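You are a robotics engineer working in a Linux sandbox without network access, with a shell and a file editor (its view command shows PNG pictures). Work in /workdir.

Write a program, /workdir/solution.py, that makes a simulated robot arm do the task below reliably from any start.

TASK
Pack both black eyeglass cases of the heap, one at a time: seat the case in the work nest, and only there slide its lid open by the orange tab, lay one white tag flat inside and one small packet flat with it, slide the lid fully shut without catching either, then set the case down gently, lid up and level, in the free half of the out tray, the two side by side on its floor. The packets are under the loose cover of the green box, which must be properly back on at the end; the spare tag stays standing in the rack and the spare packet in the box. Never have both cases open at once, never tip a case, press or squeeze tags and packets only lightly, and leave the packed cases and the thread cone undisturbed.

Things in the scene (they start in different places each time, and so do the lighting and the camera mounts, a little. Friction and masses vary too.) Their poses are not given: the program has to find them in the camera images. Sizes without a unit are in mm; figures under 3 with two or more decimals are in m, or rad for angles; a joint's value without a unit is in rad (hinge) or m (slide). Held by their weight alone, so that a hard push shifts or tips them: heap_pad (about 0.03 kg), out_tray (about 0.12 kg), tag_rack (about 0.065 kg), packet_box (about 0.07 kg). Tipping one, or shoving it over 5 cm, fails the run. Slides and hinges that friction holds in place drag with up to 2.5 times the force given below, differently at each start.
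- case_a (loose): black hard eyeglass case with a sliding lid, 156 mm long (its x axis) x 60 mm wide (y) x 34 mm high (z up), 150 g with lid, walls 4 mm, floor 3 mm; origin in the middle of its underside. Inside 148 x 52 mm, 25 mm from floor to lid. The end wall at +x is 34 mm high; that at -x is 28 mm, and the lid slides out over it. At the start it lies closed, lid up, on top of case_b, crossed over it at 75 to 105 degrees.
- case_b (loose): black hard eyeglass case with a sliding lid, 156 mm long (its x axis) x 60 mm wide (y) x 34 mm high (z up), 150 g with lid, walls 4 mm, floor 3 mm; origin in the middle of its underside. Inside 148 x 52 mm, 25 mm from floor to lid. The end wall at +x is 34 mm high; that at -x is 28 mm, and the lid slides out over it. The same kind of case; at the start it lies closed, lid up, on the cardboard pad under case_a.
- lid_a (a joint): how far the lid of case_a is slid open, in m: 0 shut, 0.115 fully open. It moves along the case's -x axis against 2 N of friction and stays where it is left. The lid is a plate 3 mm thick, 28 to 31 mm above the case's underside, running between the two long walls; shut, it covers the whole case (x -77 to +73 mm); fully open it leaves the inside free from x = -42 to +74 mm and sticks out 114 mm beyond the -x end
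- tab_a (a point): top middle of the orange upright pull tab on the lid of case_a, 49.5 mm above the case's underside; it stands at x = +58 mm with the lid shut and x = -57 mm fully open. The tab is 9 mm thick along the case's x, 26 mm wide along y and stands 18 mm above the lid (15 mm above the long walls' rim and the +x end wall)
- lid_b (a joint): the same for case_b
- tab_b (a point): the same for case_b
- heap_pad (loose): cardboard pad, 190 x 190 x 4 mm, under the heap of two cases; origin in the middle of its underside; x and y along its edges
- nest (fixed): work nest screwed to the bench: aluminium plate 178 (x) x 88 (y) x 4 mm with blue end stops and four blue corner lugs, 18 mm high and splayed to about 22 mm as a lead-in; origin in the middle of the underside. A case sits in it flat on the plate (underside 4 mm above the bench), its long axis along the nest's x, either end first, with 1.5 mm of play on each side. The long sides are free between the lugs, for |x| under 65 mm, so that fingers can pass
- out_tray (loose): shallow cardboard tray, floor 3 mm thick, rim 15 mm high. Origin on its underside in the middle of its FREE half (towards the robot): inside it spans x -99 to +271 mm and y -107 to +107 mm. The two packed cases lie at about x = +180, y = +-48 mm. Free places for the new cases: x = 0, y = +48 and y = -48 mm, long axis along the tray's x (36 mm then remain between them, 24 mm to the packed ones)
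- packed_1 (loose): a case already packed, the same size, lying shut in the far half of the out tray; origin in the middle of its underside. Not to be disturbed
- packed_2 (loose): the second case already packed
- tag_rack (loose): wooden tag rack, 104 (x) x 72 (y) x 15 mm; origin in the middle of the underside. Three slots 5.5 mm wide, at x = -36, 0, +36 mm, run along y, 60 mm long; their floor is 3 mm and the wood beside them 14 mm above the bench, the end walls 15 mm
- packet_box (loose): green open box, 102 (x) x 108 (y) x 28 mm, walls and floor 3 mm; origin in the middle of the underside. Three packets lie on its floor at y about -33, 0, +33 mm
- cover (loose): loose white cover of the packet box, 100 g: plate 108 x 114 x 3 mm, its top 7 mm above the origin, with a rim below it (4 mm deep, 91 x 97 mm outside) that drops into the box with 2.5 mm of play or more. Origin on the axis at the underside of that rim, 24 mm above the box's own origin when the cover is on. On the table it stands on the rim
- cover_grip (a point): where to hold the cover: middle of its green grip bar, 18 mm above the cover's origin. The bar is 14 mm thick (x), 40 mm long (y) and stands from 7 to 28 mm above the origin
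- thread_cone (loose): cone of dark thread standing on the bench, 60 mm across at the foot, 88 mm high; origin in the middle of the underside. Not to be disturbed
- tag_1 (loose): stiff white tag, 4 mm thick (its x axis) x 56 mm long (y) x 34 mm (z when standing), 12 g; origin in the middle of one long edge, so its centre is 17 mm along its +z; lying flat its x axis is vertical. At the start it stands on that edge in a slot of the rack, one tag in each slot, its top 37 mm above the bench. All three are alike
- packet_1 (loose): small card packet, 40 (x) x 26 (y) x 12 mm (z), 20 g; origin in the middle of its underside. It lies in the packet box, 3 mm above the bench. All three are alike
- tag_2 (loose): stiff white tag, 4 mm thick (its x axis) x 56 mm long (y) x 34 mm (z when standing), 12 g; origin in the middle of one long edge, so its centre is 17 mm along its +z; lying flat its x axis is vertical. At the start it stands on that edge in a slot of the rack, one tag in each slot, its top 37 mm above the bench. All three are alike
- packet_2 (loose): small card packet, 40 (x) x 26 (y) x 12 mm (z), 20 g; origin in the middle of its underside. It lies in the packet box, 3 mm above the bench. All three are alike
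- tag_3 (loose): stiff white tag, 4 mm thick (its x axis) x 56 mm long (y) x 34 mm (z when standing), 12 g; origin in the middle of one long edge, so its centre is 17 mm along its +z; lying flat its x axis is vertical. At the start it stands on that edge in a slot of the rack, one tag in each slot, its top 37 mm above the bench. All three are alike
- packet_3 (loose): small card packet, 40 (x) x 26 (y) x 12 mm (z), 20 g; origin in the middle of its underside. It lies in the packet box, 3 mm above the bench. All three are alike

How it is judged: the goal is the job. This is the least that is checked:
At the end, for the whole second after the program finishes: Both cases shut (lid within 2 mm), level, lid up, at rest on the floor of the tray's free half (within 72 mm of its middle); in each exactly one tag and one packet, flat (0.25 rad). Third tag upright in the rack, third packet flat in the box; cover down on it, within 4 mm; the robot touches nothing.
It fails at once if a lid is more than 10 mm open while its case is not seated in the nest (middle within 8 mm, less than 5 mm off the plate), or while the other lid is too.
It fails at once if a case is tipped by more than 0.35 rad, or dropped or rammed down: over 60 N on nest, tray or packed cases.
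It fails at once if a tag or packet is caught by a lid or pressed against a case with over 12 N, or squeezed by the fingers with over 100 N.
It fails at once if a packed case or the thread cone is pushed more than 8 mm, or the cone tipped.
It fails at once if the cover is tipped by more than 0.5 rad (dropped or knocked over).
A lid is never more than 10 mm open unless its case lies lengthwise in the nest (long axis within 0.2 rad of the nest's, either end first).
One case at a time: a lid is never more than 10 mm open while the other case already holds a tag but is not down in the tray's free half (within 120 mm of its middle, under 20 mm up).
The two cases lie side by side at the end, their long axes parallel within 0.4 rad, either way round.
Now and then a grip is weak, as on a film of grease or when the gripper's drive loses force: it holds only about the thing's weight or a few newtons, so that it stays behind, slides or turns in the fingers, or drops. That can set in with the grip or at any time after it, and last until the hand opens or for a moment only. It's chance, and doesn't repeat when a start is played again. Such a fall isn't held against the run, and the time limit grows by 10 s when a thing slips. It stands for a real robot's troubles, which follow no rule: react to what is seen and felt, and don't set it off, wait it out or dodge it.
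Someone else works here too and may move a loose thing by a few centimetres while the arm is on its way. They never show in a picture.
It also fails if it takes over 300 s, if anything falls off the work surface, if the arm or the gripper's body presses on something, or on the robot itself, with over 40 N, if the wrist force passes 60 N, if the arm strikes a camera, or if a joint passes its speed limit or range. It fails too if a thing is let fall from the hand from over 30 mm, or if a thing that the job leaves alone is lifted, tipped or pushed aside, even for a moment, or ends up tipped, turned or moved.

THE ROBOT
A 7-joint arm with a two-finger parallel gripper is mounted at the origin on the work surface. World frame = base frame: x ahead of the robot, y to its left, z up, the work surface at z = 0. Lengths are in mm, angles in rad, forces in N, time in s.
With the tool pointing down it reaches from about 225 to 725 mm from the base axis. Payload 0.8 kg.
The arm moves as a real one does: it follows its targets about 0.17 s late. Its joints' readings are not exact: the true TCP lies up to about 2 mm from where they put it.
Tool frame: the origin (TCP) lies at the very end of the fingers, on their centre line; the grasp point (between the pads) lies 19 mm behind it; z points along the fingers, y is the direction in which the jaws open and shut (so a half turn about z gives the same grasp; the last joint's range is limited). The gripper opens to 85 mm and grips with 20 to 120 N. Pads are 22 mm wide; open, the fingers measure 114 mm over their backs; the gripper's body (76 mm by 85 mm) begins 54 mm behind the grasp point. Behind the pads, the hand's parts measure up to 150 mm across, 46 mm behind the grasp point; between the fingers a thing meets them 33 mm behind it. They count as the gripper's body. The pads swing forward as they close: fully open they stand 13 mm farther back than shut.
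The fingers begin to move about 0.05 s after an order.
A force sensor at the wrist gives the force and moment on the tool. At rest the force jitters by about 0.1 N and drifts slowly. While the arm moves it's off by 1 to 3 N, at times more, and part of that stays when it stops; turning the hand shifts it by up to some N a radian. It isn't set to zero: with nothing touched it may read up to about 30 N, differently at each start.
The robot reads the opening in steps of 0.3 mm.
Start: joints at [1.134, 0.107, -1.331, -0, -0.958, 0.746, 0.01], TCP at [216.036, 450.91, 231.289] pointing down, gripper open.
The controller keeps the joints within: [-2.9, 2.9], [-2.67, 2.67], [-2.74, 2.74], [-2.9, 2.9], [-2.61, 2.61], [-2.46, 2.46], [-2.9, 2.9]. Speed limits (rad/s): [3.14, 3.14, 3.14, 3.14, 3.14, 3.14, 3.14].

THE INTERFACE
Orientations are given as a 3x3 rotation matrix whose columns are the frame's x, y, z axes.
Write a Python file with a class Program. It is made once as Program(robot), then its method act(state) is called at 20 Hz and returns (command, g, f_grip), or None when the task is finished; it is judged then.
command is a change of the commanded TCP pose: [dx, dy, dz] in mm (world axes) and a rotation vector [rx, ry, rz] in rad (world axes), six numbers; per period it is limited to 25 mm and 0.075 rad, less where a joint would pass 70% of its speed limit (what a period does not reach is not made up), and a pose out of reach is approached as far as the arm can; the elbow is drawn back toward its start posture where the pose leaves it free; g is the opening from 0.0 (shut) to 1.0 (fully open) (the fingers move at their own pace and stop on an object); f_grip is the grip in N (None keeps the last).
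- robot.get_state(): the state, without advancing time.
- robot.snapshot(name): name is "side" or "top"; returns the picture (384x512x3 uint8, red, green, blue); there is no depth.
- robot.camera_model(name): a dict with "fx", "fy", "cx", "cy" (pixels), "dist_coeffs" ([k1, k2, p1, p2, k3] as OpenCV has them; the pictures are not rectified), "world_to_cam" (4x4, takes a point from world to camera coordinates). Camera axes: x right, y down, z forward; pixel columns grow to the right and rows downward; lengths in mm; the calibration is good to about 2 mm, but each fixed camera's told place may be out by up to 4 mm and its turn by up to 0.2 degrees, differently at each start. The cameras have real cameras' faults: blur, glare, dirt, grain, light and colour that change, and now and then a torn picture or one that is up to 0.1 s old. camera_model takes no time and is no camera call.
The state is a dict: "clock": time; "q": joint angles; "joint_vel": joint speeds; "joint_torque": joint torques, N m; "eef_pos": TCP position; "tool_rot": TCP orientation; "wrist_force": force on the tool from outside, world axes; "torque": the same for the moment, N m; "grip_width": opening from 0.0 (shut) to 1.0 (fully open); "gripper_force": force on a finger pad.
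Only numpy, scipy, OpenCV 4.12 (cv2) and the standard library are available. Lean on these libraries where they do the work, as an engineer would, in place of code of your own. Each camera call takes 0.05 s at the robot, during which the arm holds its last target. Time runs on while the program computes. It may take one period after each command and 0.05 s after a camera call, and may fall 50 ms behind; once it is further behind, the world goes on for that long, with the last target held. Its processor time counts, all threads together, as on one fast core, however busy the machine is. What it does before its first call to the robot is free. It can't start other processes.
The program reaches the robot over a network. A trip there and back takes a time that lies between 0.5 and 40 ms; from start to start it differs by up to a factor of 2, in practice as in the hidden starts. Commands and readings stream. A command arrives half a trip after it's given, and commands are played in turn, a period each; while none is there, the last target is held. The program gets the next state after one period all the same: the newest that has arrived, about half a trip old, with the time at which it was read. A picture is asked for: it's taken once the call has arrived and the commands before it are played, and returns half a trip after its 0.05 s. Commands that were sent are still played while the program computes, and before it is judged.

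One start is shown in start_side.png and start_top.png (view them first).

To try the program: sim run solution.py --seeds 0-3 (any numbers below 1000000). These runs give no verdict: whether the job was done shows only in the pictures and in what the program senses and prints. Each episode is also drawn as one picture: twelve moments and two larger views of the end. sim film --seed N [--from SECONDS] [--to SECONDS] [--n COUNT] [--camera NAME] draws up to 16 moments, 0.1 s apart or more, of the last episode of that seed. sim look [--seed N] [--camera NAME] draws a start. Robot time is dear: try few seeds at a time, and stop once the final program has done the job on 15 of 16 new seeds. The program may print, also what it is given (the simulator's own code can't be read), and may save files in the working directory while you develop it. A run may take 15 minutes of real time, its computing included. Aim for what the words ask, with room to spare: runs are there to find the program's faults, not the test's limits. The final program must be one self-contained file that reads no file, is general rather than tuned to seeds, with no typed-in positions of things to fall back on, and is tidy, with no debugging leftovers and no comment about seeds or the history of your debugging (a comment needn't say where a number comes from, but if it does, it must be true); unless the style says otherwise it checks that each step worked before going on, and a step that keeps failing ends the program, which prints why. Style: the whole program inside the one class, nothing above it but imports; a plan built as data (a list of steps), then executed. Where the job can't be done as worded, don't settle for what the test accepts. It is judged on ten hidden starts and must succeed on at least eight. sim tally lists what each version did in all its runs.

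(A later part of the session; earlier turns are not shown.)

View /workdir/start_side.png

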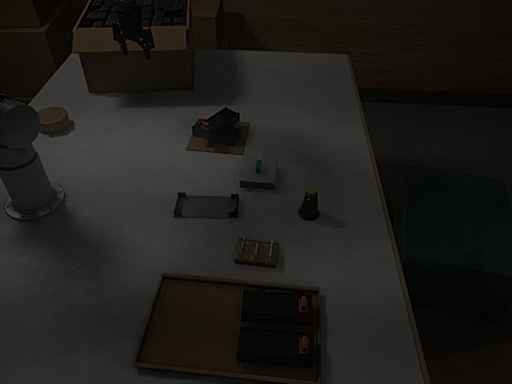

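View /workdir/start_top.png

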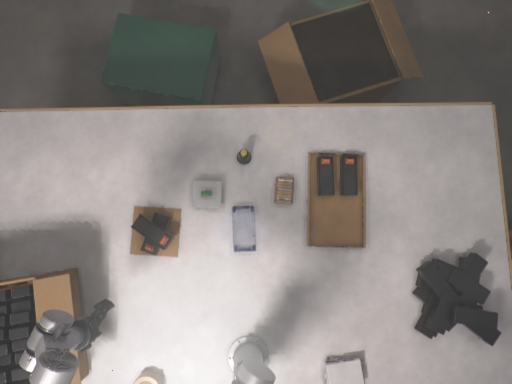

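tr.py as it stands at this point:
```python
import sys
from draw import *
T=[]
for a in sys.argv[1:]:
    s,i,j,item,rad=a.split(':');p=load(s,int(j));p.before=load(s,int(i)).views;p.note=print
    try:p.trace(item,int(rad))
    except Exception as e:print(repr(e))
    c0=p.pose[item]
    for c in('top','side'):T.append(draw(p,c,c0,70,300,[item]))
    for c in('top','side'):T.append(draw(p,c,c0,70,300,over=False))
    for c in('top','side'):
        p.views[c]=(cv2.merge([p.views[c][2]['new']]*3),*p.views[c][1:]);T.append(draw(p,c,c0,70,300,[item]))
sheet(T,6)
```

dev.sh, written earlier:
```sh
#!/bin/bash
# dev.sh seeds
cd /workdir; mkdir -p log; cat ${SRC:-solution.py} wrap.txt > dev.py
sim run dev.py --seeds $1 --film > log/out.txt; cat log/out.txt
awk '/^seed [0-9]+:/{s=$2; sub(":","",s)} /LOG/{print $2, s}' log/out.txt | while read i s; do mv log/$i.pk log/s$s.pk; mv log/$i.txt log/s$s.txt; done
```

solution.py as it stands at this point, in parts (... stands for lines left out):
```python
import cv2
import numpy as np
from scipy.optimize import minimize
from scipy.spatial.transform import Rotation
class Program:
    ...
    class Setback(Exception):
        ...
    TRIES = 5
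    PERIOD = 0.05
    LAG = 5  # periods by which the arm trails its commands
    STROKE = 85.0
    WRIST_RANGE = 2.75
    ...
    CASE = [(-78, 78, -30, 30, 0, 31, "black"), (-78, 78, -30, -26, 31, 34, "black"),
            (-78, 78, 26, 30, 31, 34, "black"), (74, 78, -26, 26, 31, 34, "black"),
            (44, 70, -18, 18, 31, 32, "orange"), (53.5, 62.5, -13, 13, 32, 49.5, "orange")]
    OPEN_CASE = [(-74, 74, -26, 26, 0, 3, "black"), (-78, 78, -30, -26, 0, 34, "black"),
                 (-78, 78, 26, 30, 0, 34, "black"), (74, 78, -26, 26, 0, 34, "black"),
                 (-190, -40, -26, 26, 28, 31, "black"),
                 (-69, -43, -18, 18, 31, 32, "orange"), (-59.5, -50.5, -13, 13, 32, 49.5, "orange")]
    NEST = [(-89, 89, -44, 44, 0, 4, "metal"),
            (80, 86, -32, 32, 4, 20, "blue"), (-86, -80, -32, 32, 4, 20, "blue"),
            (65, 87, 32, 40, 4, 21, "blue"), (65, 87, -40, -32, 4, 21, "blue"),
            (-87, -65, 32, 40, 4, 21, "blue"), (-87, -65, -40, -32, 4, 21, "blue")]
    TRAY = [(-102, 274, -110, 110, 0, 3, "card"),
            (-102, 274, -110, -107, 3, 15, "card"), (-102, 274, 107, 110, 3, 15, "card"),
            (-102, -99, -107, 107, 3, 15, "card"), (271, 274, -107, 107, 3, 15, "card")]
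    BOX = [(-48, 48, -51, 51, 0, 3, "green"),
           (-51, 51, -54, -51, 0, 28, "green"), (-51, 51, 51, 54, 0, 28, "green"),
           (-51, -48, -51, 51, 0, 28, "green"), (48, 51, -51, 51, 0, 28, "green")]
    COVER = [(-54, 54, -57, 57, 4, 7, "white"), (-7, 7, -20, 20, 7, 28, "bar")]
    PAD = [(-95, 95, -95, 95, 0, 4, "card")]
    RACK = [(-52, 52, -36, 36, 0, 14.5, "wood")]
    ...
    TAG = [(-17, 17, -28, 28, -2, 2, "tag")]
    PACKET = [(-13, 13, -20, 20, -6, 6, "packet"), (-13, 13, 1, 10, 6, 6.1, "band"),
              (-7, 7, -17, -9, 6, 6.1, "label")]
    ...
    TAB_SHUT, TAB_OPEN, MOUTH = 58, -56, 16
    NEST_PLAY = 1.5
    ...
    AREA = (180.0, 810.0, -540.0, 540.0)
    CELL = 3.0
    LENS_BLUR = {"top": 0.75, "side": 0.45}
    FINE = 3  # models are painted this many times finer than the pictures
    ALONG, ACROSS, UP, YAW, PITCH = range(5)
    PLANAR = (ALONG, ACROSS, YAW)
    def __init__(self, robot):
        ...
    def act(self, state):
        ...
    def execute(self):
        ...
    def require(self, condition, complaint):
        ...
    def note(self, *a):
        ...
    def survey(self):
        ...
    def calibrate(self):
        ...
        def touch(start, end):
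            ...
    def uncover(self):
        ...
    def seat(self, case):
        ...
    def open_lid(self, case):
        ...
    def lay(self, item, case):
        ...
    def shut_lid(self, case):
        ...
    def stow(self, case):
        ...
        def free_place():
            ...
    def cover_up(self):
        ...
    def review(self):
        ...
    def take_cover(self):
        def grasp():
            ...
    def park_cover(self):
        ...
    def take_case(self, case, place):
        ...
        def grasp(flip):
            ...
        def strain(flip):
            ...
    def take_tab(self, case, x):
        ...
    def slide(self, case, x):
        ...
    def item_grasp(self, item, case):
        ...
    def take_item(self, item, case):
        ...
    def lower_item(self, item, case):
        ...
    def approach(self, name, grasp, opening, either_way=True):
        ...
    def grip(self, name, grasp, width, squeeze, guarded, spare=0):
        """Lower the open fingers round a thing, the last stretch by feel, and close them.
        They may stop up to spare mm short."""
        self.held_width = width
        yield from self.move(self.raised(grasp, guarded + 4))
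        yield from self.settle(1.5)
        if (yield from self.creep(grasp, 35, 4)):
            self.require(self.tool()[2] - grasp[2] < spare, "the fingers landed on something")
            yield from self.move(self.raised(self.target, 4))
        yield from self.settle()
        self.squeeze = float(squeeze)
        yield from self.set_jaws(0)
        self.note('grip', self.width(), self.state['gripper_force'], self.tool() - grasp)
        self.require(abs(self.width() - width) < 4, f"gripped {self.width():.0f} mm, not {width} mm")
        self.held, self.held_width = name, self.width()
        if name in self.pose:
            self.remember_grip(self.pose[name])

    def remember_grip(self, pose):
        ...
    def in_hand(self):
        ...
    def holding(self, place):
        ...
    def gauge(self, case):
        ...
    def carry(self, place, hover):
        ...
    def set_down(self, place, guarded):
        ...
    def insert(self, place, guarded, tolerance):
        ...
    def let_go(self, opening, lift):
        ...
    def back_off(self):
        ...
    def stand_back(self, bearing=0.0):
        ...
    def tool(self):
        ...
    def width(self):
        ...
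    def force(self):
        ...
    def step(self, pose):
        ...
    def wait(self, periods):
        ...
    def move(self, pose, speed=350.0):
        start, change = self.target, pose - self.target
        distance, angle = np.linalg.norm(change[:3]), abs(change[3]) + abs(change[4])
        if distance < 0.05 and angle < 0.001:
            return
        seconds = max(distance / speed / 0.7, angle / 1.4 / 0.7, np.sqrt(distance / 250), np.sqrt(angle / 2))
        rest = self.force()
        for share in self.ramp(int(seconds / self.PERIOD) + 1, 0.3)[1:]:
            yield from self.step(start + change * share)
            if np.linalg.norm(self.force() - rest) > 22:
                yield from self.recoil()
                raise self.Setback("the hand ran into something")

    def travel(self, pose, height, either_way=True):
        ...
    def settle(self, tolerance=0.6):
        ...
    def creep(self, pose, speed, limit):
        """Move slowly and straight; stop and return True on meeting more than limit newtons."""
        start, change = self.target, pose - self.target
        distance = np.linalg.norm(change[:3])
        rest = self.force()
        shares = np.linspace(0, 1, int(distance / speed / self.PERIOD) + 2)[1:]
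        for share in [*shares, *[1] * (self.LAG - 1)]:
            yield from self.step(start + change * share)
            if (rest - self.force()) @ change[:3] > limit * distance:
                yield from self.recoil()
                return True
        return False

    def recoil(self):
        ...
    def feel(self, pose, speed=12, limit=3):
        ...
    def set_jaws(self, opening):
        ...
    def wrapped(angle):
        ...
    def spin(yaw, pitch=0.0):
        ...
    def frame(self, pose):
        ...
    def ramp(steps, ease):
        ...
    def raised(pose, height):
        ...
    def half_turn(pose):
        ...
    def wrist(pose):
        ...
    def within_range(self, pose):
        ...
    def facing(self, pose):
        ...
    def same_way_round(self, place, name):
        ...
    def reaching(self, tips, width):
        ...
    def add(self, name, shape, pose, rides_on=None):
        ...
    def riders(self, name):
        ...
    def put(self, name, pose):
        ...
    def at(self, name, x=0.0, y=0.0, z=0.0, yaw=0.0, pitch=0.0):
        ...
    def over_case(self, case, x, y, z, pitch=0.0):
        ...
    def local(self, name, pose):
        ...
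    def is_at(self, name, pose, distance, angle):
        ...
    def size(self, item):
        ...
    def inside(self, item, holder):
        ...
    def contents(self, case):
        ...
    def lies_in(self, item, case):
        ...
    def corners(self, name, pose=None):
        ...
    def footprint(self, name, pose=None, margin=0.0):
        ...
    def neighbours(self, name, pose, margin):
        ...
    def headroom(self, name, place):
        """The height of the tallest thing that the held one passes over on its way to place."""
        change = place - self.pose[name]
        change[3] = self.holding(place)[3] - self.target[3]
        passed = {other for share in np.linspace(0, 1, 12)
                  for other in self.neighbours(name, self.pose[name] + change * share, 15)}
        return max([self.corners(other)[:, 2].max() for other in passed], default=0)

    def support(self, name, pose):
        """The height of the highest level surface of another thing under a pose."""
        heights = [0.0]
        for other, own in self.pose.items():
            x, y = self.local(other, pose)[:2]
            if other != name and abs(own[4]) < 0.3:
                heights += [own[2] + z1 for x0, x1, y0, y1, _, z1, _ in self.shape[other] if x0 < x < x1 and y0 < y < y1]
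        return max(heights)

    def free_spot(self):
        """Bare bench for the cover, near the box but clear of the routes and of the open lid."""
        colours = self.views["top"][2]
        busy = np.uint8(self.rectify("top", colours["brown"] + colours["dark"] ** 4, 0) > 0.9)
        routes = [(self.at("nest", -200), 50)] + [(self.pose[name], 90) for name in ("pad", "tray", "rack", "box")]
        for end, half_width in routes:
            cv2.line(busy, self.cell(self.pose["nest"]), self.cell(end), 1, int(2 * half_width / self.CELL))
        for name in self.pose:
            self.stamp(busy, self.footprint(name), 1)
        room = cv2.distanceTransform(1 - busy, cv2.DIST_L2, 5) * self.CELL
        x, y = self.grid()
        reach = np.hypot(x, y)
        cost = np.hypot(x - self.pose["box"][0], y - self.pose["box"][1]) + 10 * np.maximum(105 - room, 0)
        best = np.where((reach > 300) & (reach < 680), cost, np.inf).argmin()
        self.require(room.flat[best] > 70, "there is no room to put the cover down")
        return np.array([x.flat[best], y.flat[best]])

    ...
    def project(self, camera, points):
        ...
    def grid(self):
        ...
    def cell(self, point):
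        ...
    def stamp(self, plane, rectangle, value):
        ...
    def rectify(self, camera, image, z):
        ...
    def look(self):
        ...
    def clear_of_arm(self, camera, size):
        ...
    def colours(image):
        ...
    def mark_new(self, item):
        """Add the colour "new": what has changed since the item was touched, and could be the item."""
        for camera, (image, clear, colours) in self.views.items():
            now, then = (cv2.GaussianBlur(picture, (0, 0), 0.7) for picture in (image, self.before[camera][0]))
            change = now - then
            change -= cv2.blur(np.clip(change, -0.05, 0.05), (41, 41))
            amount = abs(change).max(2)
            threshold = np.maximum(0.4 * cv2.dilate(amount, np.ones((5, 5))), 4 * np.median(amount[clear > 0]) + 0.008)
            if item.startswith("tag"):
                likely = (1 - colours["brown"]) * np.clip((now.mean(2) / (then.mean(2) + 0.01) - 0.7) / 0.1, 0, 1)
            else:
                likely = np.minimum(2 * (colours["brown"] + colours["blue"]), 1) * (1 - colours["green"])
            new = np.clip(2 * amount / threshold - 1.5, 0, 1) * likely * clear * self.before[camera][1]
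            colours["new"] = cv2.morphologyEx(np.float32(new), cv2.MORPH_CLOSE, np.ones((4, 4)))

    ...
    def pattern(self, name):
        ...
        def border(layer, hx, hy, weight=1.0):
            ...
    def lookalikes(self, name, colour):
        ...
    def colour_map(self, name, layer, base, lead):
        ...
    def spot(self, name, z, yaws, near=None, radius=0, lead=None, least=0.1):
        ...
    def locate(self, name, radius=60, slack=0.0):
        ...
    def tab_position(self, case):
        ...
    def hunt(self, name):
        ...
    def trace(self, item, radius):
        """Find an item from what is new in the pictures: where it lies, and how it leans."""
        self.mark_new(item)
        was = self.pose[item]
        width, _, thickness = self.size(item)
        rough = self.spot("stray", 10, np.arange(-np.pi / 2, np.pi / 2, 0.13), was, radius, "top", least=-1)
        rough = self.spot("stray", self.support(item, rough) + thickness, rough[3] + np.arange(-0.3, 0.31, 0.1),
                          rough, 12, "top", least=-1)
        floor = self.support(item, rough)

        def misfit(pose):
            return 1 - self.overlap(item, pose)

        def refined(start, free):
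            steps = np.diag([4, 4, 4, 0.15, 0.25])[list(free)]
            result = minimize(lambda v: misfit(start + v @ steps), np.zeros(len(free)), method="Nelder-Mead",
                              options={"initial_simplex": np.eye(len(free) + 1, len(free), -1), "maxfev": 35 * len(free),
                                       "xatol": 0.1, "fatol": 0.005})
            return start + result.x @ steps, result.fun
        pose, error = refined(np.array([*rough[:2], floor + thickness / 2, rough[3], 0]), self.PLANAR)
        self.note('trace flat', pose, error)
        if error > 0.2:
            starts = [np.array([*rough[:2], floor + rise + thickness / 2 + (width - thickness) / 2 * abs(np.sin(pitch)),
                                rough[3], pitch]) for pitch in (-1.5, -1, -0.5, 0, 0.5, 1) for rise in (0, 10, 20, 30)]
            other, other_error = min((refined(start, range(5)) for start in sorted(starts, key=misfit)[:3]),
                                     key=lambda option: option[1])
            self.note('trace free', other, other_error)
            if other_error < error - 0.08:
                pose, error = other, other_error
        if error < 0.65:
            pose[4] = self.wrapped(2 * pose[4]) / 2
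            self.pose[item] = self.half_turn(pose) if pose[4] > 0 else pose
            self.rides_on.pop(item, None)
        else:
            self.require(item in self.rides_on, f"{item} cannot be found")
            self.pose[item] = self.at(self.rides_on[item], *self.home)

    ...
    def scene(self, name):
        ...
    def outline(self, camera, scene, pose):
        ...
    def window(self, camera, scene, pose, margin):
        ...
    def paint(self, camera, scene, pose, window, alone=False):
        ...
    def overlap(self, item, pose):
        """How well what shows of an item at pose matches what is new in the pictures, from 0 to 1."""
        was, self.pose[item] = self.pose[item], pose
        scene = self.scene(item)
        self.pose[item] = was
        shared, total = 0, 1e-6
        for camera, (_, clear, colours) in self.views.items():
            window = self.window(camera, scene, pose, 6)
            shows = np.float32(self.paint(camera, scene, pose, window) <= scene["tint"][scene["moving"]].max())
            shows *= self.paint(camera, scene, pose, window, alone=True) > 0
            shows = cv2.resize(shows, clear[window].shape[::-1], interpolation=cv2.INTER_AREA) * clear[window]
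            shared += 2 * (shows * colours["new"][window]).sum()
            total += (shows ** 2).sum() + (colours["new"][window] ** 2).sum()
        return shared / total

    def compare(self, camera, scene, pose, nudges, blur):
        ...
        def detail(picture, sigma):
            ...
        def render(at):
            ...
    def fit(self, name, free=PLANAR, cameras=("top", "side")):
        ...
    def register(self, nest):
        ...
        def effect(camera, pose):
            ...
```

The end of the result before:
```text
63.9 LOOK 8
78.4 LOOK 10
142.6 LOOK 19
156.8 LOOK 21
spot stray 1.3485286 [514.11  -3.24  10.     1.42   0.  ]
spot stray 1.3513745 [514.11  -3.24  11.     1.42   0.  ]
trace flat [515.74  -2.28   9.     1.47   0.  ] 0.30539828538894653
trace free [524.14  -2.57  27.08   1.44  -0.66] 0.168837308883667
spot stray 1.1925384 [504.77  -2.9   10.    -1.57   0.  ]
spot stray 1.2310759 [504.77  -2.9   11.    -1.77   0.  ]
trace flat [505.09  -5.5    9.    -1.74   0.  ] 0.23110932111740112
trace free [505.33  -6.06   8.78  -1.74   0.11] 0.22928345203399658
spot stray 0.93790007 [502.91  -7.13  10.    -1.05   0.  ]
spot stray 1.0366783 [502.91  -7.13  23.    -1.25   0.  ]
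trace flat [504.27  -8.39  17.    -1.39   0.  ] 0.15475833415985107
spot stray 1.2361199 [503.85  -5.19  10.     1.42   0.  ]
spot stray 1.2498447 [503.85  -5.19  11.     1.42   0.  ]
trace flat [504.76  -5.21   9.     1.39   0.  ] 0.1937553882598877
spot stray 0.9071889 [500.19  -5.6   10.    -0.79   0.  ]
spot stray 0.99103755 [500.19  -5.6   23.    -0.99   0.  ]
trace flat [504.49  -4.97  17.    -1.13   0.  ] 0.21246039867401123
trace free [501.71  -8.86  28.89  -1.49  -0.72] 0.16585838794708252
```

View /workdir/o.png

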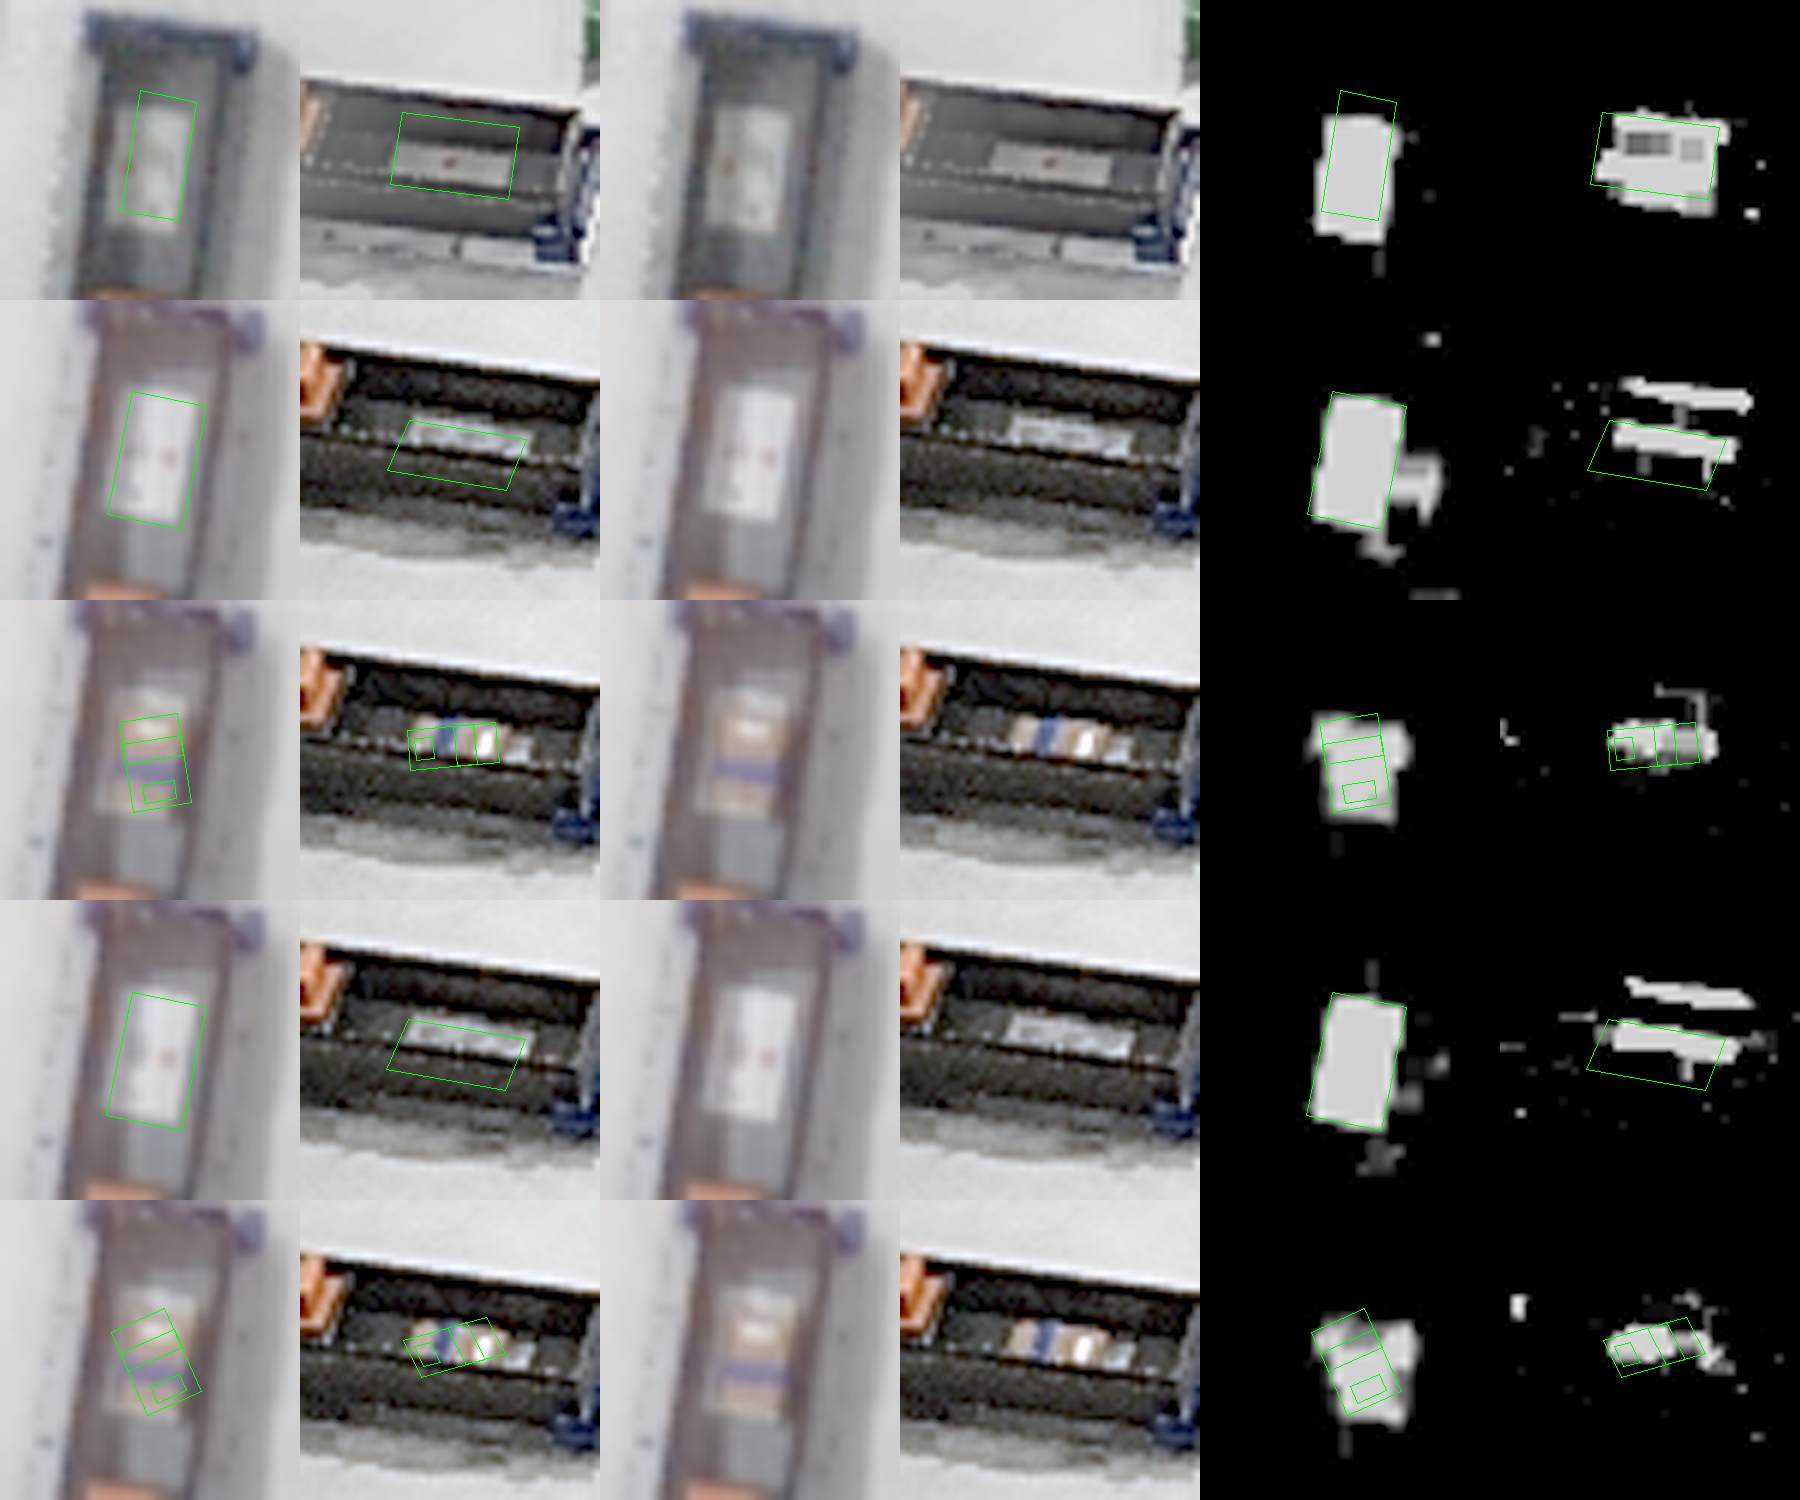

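```bash
cd /workdir; python3 - <<'E'
s=open('solution.py').read()
def rep(a,b):
    global s
    assert s.count(a)==1,(s.count(a),a)
    s=s.replace(a,b)
a=s.index('    def support(');b=s.index('    def free_spot')
s=s[:a]+'''    def resting(self, item, pose):
        """The pose, at the height at which the item comes to bear on what is under it."""
        width, length, thickness = self.size(item)
        u, v = np.meshgrid(np.linspace(-0.5, 0.5, 9) * (width - 6), np.linspace(-0.5, 0.5, 13) * (length - 6))
        underside = np.column_stack([u.ravel(), v.ravel(), np.full(u.size, -thickness / 2)]) @ self.spin(*pose[3:]).T
        ground = np.zeros(len(underside))
        for other, own in self.pose.items():
            if other != item and abs(own[4]) < 0.3 and np.hypot(*(own - pose)[:2]) < 320:
                x, y, _ = ((underside + (pose - own)[:3]) @ self.spin(own[3])).T
                for x0, x1, y0, y1, _, z1, _ in self.shape[other]:
                    ground = np.maximum(ground, (own[2] + z1) * ((x0 < x) & (x < x1) & (y0 < y) & (y < y1)))
        return np.array([*pose[:2], (ground - underside[:, 2]).max() + 3 * abs(np.sin(pose[4])), *pose[3:]])

'''+s[b:]
a=s.index('            threshold = np.maximum(0.4');b=s.index('            colours["new"]')
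s=s[:a]+'''            threshold = np.maximum(0.45 * cv2.dilate(amount, np.ones((5, 5))), 4 * np.median(amount[clear > 0]) + 0.008)
            if item.startswith("tag"):
                threshold = np.maximum(threshold, 0.25 * (0.9 - then.mean(2)))
                likely = (1 - colours["brown"]) * np.clip((now.mean(2) / (then.mean(2) + 0.01) - 0.7) / 0.1, 0, 1)
            else:
                threshold = np.maximum(threshold, 0.08)
                likely = np.minimum(1.5 * (colours["brown"] + colours["blue"]), 1) * (1 - colours["green"])
            new = np.clip(2 * amount / threshold - 1.5, 0, 1) * likely * clear * self.before[camera][1]
'''+s[b:]
a=s.index('        was = self.pose[item]\n        width, _, thickness');b=s.index('        if error < 0.65:')
s=s[:a]+'''        rough = self.spot("stray", 12, np.arange(-np.pi / 2, np.pi / 2, 0.13), self.pose[item], radius, "top", least=-1)

        def misfit(pose):
            return 1 - self.overlap(item, self.resting(item, pose))

        def refined(start, free):
            steps = np.diag([4, 4, 0, 0.2, 0.25])[list(free)]
            options = {"initial_simplex": np.eye(len(free) + 1, len(free), -1), "maxfev": 25 * len(free),
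                       "xatol": 0.15, "fatol": 0.01}
            result = minimize(lambda v: misfit(start + v @ steps), np.zeros(len(free)), method="Nelder-Mead",
                              options=options)
            return self.resting(item, start + result.x @ steps), result.fun

        def starts(pitches, shifts, turns):
            return sorted((rough + [*(self.spin(rough[3])[:2, 0] * shift), 0, turn, pitch]
                           for pitch in pitches for shift in shifts for turn in turns), key=misfit)
        pose, error = refined(starts([0], (-4, 0, 4), (-0.6, -0.3, 0, 0.3, 0.6))[0], self.PLANAR)
        self.note('trace flat', pose, error)
        if error > 0.22:
            leaning = starts((-1.55, -1.2, -0.8, -0.4, 0.4, 0.8, 1.2), (-12, -6, 0, 6, 12), [0])[:3]
            other, other_error = min((refined(start, self.PLANAR + (self.PITCH,)) for start in leaning),
                                     key=lambda option: option[1])
            self.note('trace free', other, other_error)
            if other_error < error - 0.1:
                pose, error = other, other_error
'''+s[b:]
open('solution.py','w').write(s)
E
python3 tr.py 2:8:10:tag_1:40 3:6:8:tag_1:40 3:8:10:packet_2:40 3:17:19:tag_2:40 3:19:21:packet_3:40 | grep trace
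python3 - <<'E'
import pickle,numpy as np
np.set_printoptions(precision=2,suppress=True,linewidth=170)
L=pickle.load(open('/workdir/log/s3/L.pk','rb'))
for st,t,o in L[::2]:
    if 46.8<st['clock']<49.6 or abs(st['joint_vel']).max()>1.6: print('%.1f'%st['clock'],t,st['q'],st['joint_vel'])
E
```

```text
trace flat [515.46  -3.17   9.     1.43   0.  ] 0.10155653953552246
trace flat [505.81  -5.61   9.    -1.76   0.  ] 0.06702262163162231
trace flat [502.3  -10.44  17.    -1.5    0.  ] 0.15272843837738037
trace flat [505.11  -5.33   9.     1.4    0.  ] 0.07995367050170898
trace flat [502.04  -9.92  17.     1.61   0.  ] 0.20055043697357178
46.9 [311.11   0.55 109.96   1.57  -0.  ] [ 0.02 -0.44 -2.06 -0.   -1.12  0.4  -1.55] [ 0.  0. -0.  0.  0.  0. -0.]
47.0 [315.01   2.5  109.83   1.55  -0.01] [ 0.02 -0.44 -2.06 -0.   -1.12  0.4  -1.55] [-0.01  0.    0.   -0.   -0.   -0.    0.03]
47.1 [322.93   6.47 109.57   1.51  -0.03] [ 0.02 -0.44 -2.06  0.   -1.12  0.4  -1.55] [-0.04  0.1   0.03  0.07  0.04  0.01  0.09]
47.2 [335.24  12.62 109.16   1.44  -0.06] [ 0.01 -0.42 -2.05  0.01 -1.11  0.4  -1.53] [-0.09  0.19  0.14  0.14  0.12  0.02  0.2 ]
47.3 [351.35  20.68 108.63   1.36  -0.1 ] [-0.   -0.4  -2.03  0.03 -1.09  0.41 -1.51] [-0.14  0.31  0.2   0.23  0.16  0.03  0.33]
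47.4 [369.87  29.94 108.02   1.27  -0.14] [-0.02 -0.36 -2.01  0.06 -1.07  0.41 -1.47] [-0.17  0.38  0.24  0.31  0.22  0.01  0.47]
47.5 [389.03  39.52 107.38   1.18  -0.18] [-0.04 -0.32 -1.99  0.09 -1.05  0.41 -1.41] [-0.18  0.39  0.24  0.37  0.25  0.    0.59]
47.6 [408.19  49.09 106.75   1.08  -0.23] [-0.05 -0.28 -1.97  0.13 -1.02  0.41 -1.35] [-0.15  0.36  0.2   0.39  0.27 -0.08  0.67]
47.7 [427.35  58.67 106.11   0.99  -0.27] [-0.06 -0.25 -1.95  0.17 -1.    0.39 -1.28] [-0.11  0.29  0.13  0.38  0.28 -0.14  0.72]
47.8 [446.51  68.25 105.48   0.89  -0.32] [-0.07 -0.23 -1.94  0.2  -0.97  0.38 -1.21] [-0.05  0.23  0.07  0.35  0.28 -0.21  0.76]
47.9 [465.67  77.83 104.84   0.79  -0.36] [-0.07 -0.21 -1.94  0.24 -0.94  0.35 -1.13] [ 0.01  0.17 -0.    0.31  0.3  -0.28  0.81]
48.0 [484.83  87.41 104.21   0.7   -0.41] [-0.07 -0.19 -1.94  0.26 -0.91  0.32 -1.04] [ 0.09  0.11 -0.01  0.24  0.32 -0.36  0.88]
48.1 [503.99  96.99 103.57   0.6   -0.45] [-0.06 -0.18 -1.94  0.28 -0.88  0.28 -0.95] [ 0.17  0.09 -0.09  0.16  0.33 -0.41  0.95]
48.2 [523.15 106.57 102.94   0.51  -0.49] [-0.04 -0.17 -1.95  0.29 -0.84  0.24 -0.85] [ 0.27  0.08 -0.12  0.04  0.35 -0.46  1.07]
48.3 [542.3  116.15 102.3    0.41  -0.54] [-0.   -0.17 -1.97  0.29 -0.81  0.19 -0.73] [ 0.39  0.09 -0.12 -0.11  0.38 -0.51  1.24]
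48.4 [561.33 125.67 101.67   0.32  -0.58] [ 0.04 -0.15 -1.98  0.27 -0.77  0.14 -0.6 ] [ 0.49  0.13 -0.1  -0.38  0.41 -0.53  1.49]
48.5 [578.86 134.43 101.09   0.23  -0.62] [ 0.09 -0.14 -1.98  0.21 -0.73  0.09 -0.43] [ 0.6   0.19 -0.05 -0.72  0.41 -0.52  1.82]
48.6 [593.2  141.6  100.61   0.16  -0.66] [ 0.16 -0.12 -1.99  0.13 -0.69  0.04 -0.24] [ 0.65  0.25  0.   -1.04  0.37 -0.42  2.04]
48.7 [603.33 146.67 100.28   0.11  -0.68] [ 0.22 -0.09 -1.99  0.01 -0.65  0.   -0.03] [ 0.63  0.29  0.   -1.26  0.32 -0.29  2.13]
48.8 [609.14 149.57 100.09   0.08  -0.69] [ 0.28 -0.06 -1.98 -0.12 -0.62 -0.02  0.18] [ 0.54  0.29  0.04 -1.25  0.25 -0.14  1.95]
48.9 [611.43 150.72 100.01   0.07  -0.7 ] [ 0.33 -0.03 -1.98 -0.23 -0.6  -0.03  0.35] [ 0.38  0.22  0.05 -0.98  0.18 -0.05  1.45]
49.0 [611.76 150.88 100.     0.07  -0.7 ] [ 0.36 -0.02 -1.97 -0.31 -0.59 -0.03  0.46] [ 0.21  0.14  0.03 -0.58  0.1  -0.    0.86]
49.1 [611.76 150.88  95.7    0.07  -0.7 ] [ 0.37 -0.01 -1.97 -0.35 -0.58 -0.03  0.53] [ 0.09  0.06  0.01 -0.27  0.05  0.    0.4 ]
49.2 [611.76 150.88  87.96   0.07  -0.7 ] [ 0.38 -0.   -1.97 -0.37 -0.58 -0.03  0.55] [ 0.04  0.05 -0.   -0.16  0.05 -0.03  0.21]
49.3 [611.76 150.88  83.66   0.07  -0.7 ] [ 0.38  0.   -1.97 -0.39 -0.57 -0.04  0.57] [ 0.02  0.08 -0.03 -0.16  0.1  -0.08  0.18]
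49.4 [611.76 150.88  83.66   0.07  -0.7 ] [ 0.38  0.01 -1.98 -0.4  -0.56 -0.04  0.59] [ 0.01  0.09 -0.08 -0.1   0.05 -0.04  0.13]
49.5 [611.76 150.88  83.66   0.07  -0.7 ] [ 0.38  0.02 -1.99 -0.41 -0.56 -0.05  0.6 ] [ 0.01  0.03 -0.03 -0.05  0.04 -0.03  0.06]
126.7 [617.39 140.41 100.84   0.2   -0.64] [ 0.12 -0.04 -1.91  0.18 -0.67  0.08 -0.35] [ 0.59  0.28  0.   -0.86  0.43 -0.47  1.91]
126.8 [631.07 146.65 100.43   0.13  -0.67] [ 0.18 -0.01 -1.91  0.08 -0.63  0.04 -0.15] [ 0.6   0.33  0.07 -1.15  0.36 -0.34  2.08]
126.9 [639.89 150.68 100.17   0.09  -0.69] [ 0.24  0.02 -1.9  -0.04 -0.6   0.01  0.06] [ 0.55  0.33  0.12 -1.28  0.3  -0.22  2.05]
127.0 [644.22 152.66 100.04   0.08  -0.7 ] [ 0.29  0.05 -1.89 -0.16 -0.57 -0.    0.25] [ 0.42  0.29  0.1  -1.12  0.2  -0.1   1.69]
180.6 [393.56  78.54 100.     0.7   -0.  ] [ 0.35  0.01 -1.71  0.   -0.93  0.49 -0.13] [-0.58 -0.69 -0.66 -0.   -0.24 -0.22 -1.66]
180.7 [380.68  46.22 100.     0.81  -0.  ] [ 0.28 -0.05 -1.77  0.   -0.95  0.46 -0.3 ] [-0.65 -0.66 -0.6  -0.   -0.24 -0.19 -1.73]
180.8 [367.8   13.9  100.     0.92  -0.  ] [ 0.22 -0.12 -1.83  0.   -0.98  0.45 -0.47] [-0.71 -0.61 -0.53 -0.   -0.23 -0.16 -1.8 ]
180.9 [354.91 -18.42 100.     1.03  -0.  ] [ 0.14 -0.17 -1.88  0.   -1.    0.43 -0.66] [-0.78 -0.55 -0.46  0.   -0.21 -0.13 -1.87]
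181.0 [342.03 -50.74 100.     1.14  -0.  ] [ 0.06 -0.23 -1.92  0.   -1.02  0.42 -0.85] [-0.85 -0.47 -0.38 -0.   -0.19 -0.1  -1.94]
181.1 [329.22 -82.89 100.     1.25  -0.  ] [-0.03 -0.27 -1.95  0.   -1.04  0.41 -1.04] [-0.91 -0.38 -0.3  -0.   -0.16 -0.08 -2.  ]
181.2 [ 317.46 -112.39  100.      1.35   -0.  ] [-0.12 -0.3  -1.98 -0.   -1.05  0.4  -1.24] [-0.96 -0.29 -0.21 -0.   -0.12 -0.05 -2.04]
181.3 [ 308.11 -135.84  100.      1.43   -0.  ] [-0.22 -0.33 -2.   -0.   -1.06  0.4  -1.45] [-0.95 -0.17 -0.13 -0.   -0.07 -0.03 -1.96]
181.4 [ 301.91 -151.39  100.      1.48   -0.  ] [-0.31 -0.34 -2.01 -0.   -1.06  0.4  -1.63] [-0.83 -0.07 -0.05 -0.   -0.03 -0.01 -1.7 ]
```

```bash
cd /workdir; python3 - <<'E'
s=open('solution.py').read()
s=s.replace("        distance, angle = np.linalg.norm(change[:3]), abs(change[3]) + abs(change[4])\n","""        distance = np.linalg.norm(change[:3])
        angle = max(abs(change[3]), abs(self.wrist(pose) - self.wrist(start))) + 1.3 * abs(change[4])
""")
s=s.replace('''f"gripped {self.width():.0f} mm, not {width} mm"''','''f"gripped {self.width():.0f} mm, not {width:.0f} mm"''')
open('solution.py','w').write(s)
E
echo "{'cover':[1.3],'case_a':[1.9],'tag_1':[2.0],'packet_2':[1.5],'tag_2':[0.9]}" > inject.txt; ./dev.sh 4-5; for s in 4 5; do grep -E 'INJECT|FAIL|trace|hunt|insert|lower|grip|seated' log/s$s.txt | cut -c1-330; echo; done
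```

```text
seed 4: ran (76.58 s, 4.48 s of it while the program computed)
  peaks (forces smoothed over 0.04 s; joint_speed as a share of its limit): {'wrist_N': 8.09, 'joint_speed': 0.45}
  printed:
    22 s, uncover: cover slipped out of the fingers
    42 s, seat case_a: case_a slipped out of the fingers
    51 s, seat case_a: the fingers landed on something
    58 s, seat case_a: case_a cannot be made out
    66 s, seat case_a: the fingers landed on something
    75 s, seat case_a: the fingers landed on something
    Stopped: seat case_a failed 5 times.
    LOG 110041
seed 5: ran (139.02 s, 5.35 s of it while the program computed)
  peaks (forces smoothed over 0.04 s; joint_speed as a share of its limit): {'wrist_N': 13.38, 'joint_speed': 0.67}
  printed:
    22 s, uncover: cover slipped out of the fingers
    44 s, seat case_a: case_a slipped out of the fingers
    52 s, seat case_a: the fingers landed on something
    76 s, seat case_a: the case is not down in the nest
    108 s, lay tag_1 case_a: tag_1 slipped out of the fingers
    114 s, lay tag_1 case_a: the fingers landed on something
    122 s, lay tag_1 case_a: the fingers landed on something
    130 s, lay tag_1 case_a: the fingers landed on something
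    138 s, lay tag_1 case_a: the fingers landed on something
    Stopped: lay tag_1 case_a failed 5 times.
    LOG 21087
seed 4 drawn, picture: /workdir/pics/film_29_4.png
seed 5 drawn, picture: /workdir/pics/film_29_5.png
2 run
19.8 grip 12.86 42.24 [ 0.17  0.19  0.42 -0.    0.  ]
21.1 INJECT cover [474.16 169.04  58.32  -1.57   0.  ]
25.2 hunt [(array([429.11, 173.46,  -1.94,   0.01,   0.  ]), np.float64(0.6878406292450857)), (array([428.91, 174.02,  -2.29,   0.01,   0.  ]), np.float64(0.6745100737244387)), (array([428.9 , 173.49,  -1.93,   0.01,   0.  ]), np.float64(0.6885984383668212)), (array([438.59, 136.59,  29.78,  -0.01,   0.  ]), np.float64(0.3267553
30.2 grip 12.86 42.33 [0.3  0.29 0.39 0.   0.  ]
39.6 grip 58.57 57.78 [0.5  0.49 0.71 0.   0.  ]
41.5 INJECT case_a [497.09 122.78  85.85  -0.53  -0.  ]
45.3 hunt [(array([589.25,  62.56,   7.38,  -3.02,  -0.2 ]), np.float64(0.2900927487668165)), (array([555.02, 100.59,  -3.37,  -1.94,  -0.3 ]), np.float64(0.18230973169877288)), (array([555.84,  99.63,   2.81,  -1.96,  -0.3 ]), np.float64(0.19539232773701254)), (array([557.4 ,  89.12,  16.05,  -1.98,  -0.24]), np.float64(0.15305
50.5 FAIL the fingers landed on something
54.4 hunt [(array([590.02,  62.25,   7.57,  -3.03,  -0.18]), np.float64(0.30163143184740204)), (array([601.71,  55.88,  27.51,  -3.16,   0.17]), np.float64(0.2186026462433357)), (array([598.62,  39.9 ,  24.66,  -3.42,   0.13]), np.float64(0.19732537485204685)), (array([598.41,  37.38,  26.12,  -3.46,   0.16]), np.float64(0.19719
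57.7 FAIL case_a cannot be made out
61.5 hunt [(array([589.28,  62.43,   7.45,  -3.02,  -0.19]), np.float64(0.2966808287811534)), (array([597.88,  62.  ,  19.81,  -3.05,   0.04]), np.float64(0.21212564151037275)), (array([598.72,  35.43,  27.59,  -3.49,   0.19]), np.float64(0.1866081800662699)), (array([598.54,  35.83,  27.06,  -3.49,   0.18]), np.float64(0.190985
66.2 FAIL the fingers landed on something
70.1 hunt [(array([590.52,  61.89,   7.51,  -3.03,  -0.18]), np.float64(0.2937837064239954)), (array([595.12,  61.41,  15.36,  -3.05,  -0.04]), np.float64(0.2463235650452015)), (array([556.4 ,  99.7 ,   3.76,  -1.94,  -0.3 ]), np.float64(0.19415524728359207)), (array([558.52,  89.53,  17.49,  -1.98,  -0.23]), np.float64(0.151185
75.3 FAIL the fingers landed on something

19.8 grip 12.86 42.15 [ 0.21 -0.2   0.39  0.    0.  ]
21.1 INJECT cover [ 479.88 -174.93   58.35    1.66    0.  ]
25.3 hunt [(array([ 437.59, -180.87,   -5.64,    0.12,    0.  ]), np.float64(0.6692735838812442)), (array([ 438.09, -179.55,    3.01,    0.12,    0.  ]), np.float64(0.5418409321494482)), (array([ 438.  , -179.62,    3.11,    0.12,    0.  ]), np.float64(0.5440653066445288)), (array([ 438.56, -178.1 ,   14.41,    0.11,    0.  ]), 
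30.4 grip 12.86 42.60 [ 0.45 -0.24  0.42  0.    0.  ]
42.0 grip 58.57 58.06 [ 0.48 -0.77  0.84 -0.   -0.  ]
44.0 INJECT case_a [499.91 -86.97  85.76  -0.29  -0.  ]
47.8 hunt [(array([506.56, -42.69, -16.8 ,   0.1 ,  -0.17]), np.float64(0.21524612146058678)), (array([499.12, -47.31,   6.59,   0.17,   0.12]), np.float64(0.25046480501041)), (array([499.76, -45.93,   5.62,   0.14,   0.09]), np.float64(0.24649004939924954)), (array([505.98, -45.52,  19.58,   0.18,  -0.18]), np.float64(0.2038917
51.8 FAIL the fingers landed on something
55.4 hunt [(array([503.11,  -3.81,   8.04,   0.04,  -0.05]), np.float64(0.3774666834675432)), (array([501.34, -15.99,   4.71,   0.25,   0.12]), np.float64(0.33377358560478293)), (array([501.42, -24.79,  12.81,   0.38,   0.23]), np.float64(0.3155762468180427)), (array([508.1 , -45.36,  32.69,   0.08,  -0.04]), np.float64(0.315620
60.7 grip 59.12 55.32 [ 0.18 -1.74  1.06  0.    0.  ]
64.1 insert 0 0 19.62
67.4 insert 0 3 17.28
69.4 insert 0 -3 17.11
72.5 insert 3 0 16.88
73.9 insert -3 0 16.11
75.7 seated 16.11 [ 0.94  0.91  4.   -0.01 -0.01]
75.7 FAIL the case is not down in the nest
78.8 hunt [(array([500.64,  -7.84,   4.3 ,   0.12,   0.01]), np.float64(0.7314537421979884)), (array([499.42, -10.06,   6.97,   0.18,   0.07]), np.float64(0.6011806105912257)), (array([499.75, -24.11,  20.55,   0.29,   0.17]), np.float64(0.4881379091089767)), (array([499.42,  -7.63,  39.38,   0.13,   0.01]), np.float64(0.4637570
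84.3 grip 58.85 59.78 [ 0.94 -0.15  0.47 -0.   -0.  ]
88.2 insert 0 0 0.40
90.0 seated 0.40 [ 2.02  0.8   4.   -0.01 -0.  ]
93.4 grip 8.21 25.23 [ 0.57 -0.36  0.4  -0.   -0.  ]
105.1 grip 53.92 21.05 [ 0.33 -0.15  0.66  0.   -0.  ]
107.1 INJECT tag_1 [575.42 118.72  85.4   -0.36  -0.44]
110.4 trace flat [560.51  83.77   2.     0.1    0.  ] 0.38
110.4 trace free [559.9   83.69   7.62   0.02  -0.34] 0.40
114.4 FAIL the fingers landed on something
118.2 trace flat [560.72  82.76   2.     0.13   0.  ] 0.38
118.2 trace free [561.67  83.76   2.52   0.02   0.03] 0.38
122.1 FAIL the fingers landed on something
125.8 trace flat [560.48  82.21   2.     0.     0.  ] 0.38
125.8 trace free [560.84  83.46   2.22   0.1   -0.01] 0.38
130.0 FAIL the fingers landed on something
133.8 trace flat [560.21  83.08   2.     0.11   0.  ] 0.38
133.8 trace free [559.05  85.97   5.42   0.06  -0.21] 0.40
137.7 FAIL the fingers landed on something
```

```bash
cd /workdir; grep -A3 INJECT log/s4.txt log/s5.txt| grep LOOK; grep -E '^(55.4|64|60.7|6[23]).* ' log/s5.txt | grep -E 'LOOK|gauge';  python3 draw.py 4:6:nest:0:200 4:7:nest:0:200 5:6:nest:0:150 5:8:nest:0:150 5:10:nest:0:150 5:18:tag_1:1:150
```

View /workdir/o.png

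```text
log/s4.txt-25.2 LOOK 2
log/s4.txt-45.3 LOOK 6
log/s5.txt-25.3 LOOK 2
log/s5.txt-47.8 LOOK 6
log/s5.txt-110.4 LOOK 18
55.4 LOOK 8
62.2 LOOK 10
62.2 gauge [-1.05  0.   -3.88  0.   -0.01] 0.58
```

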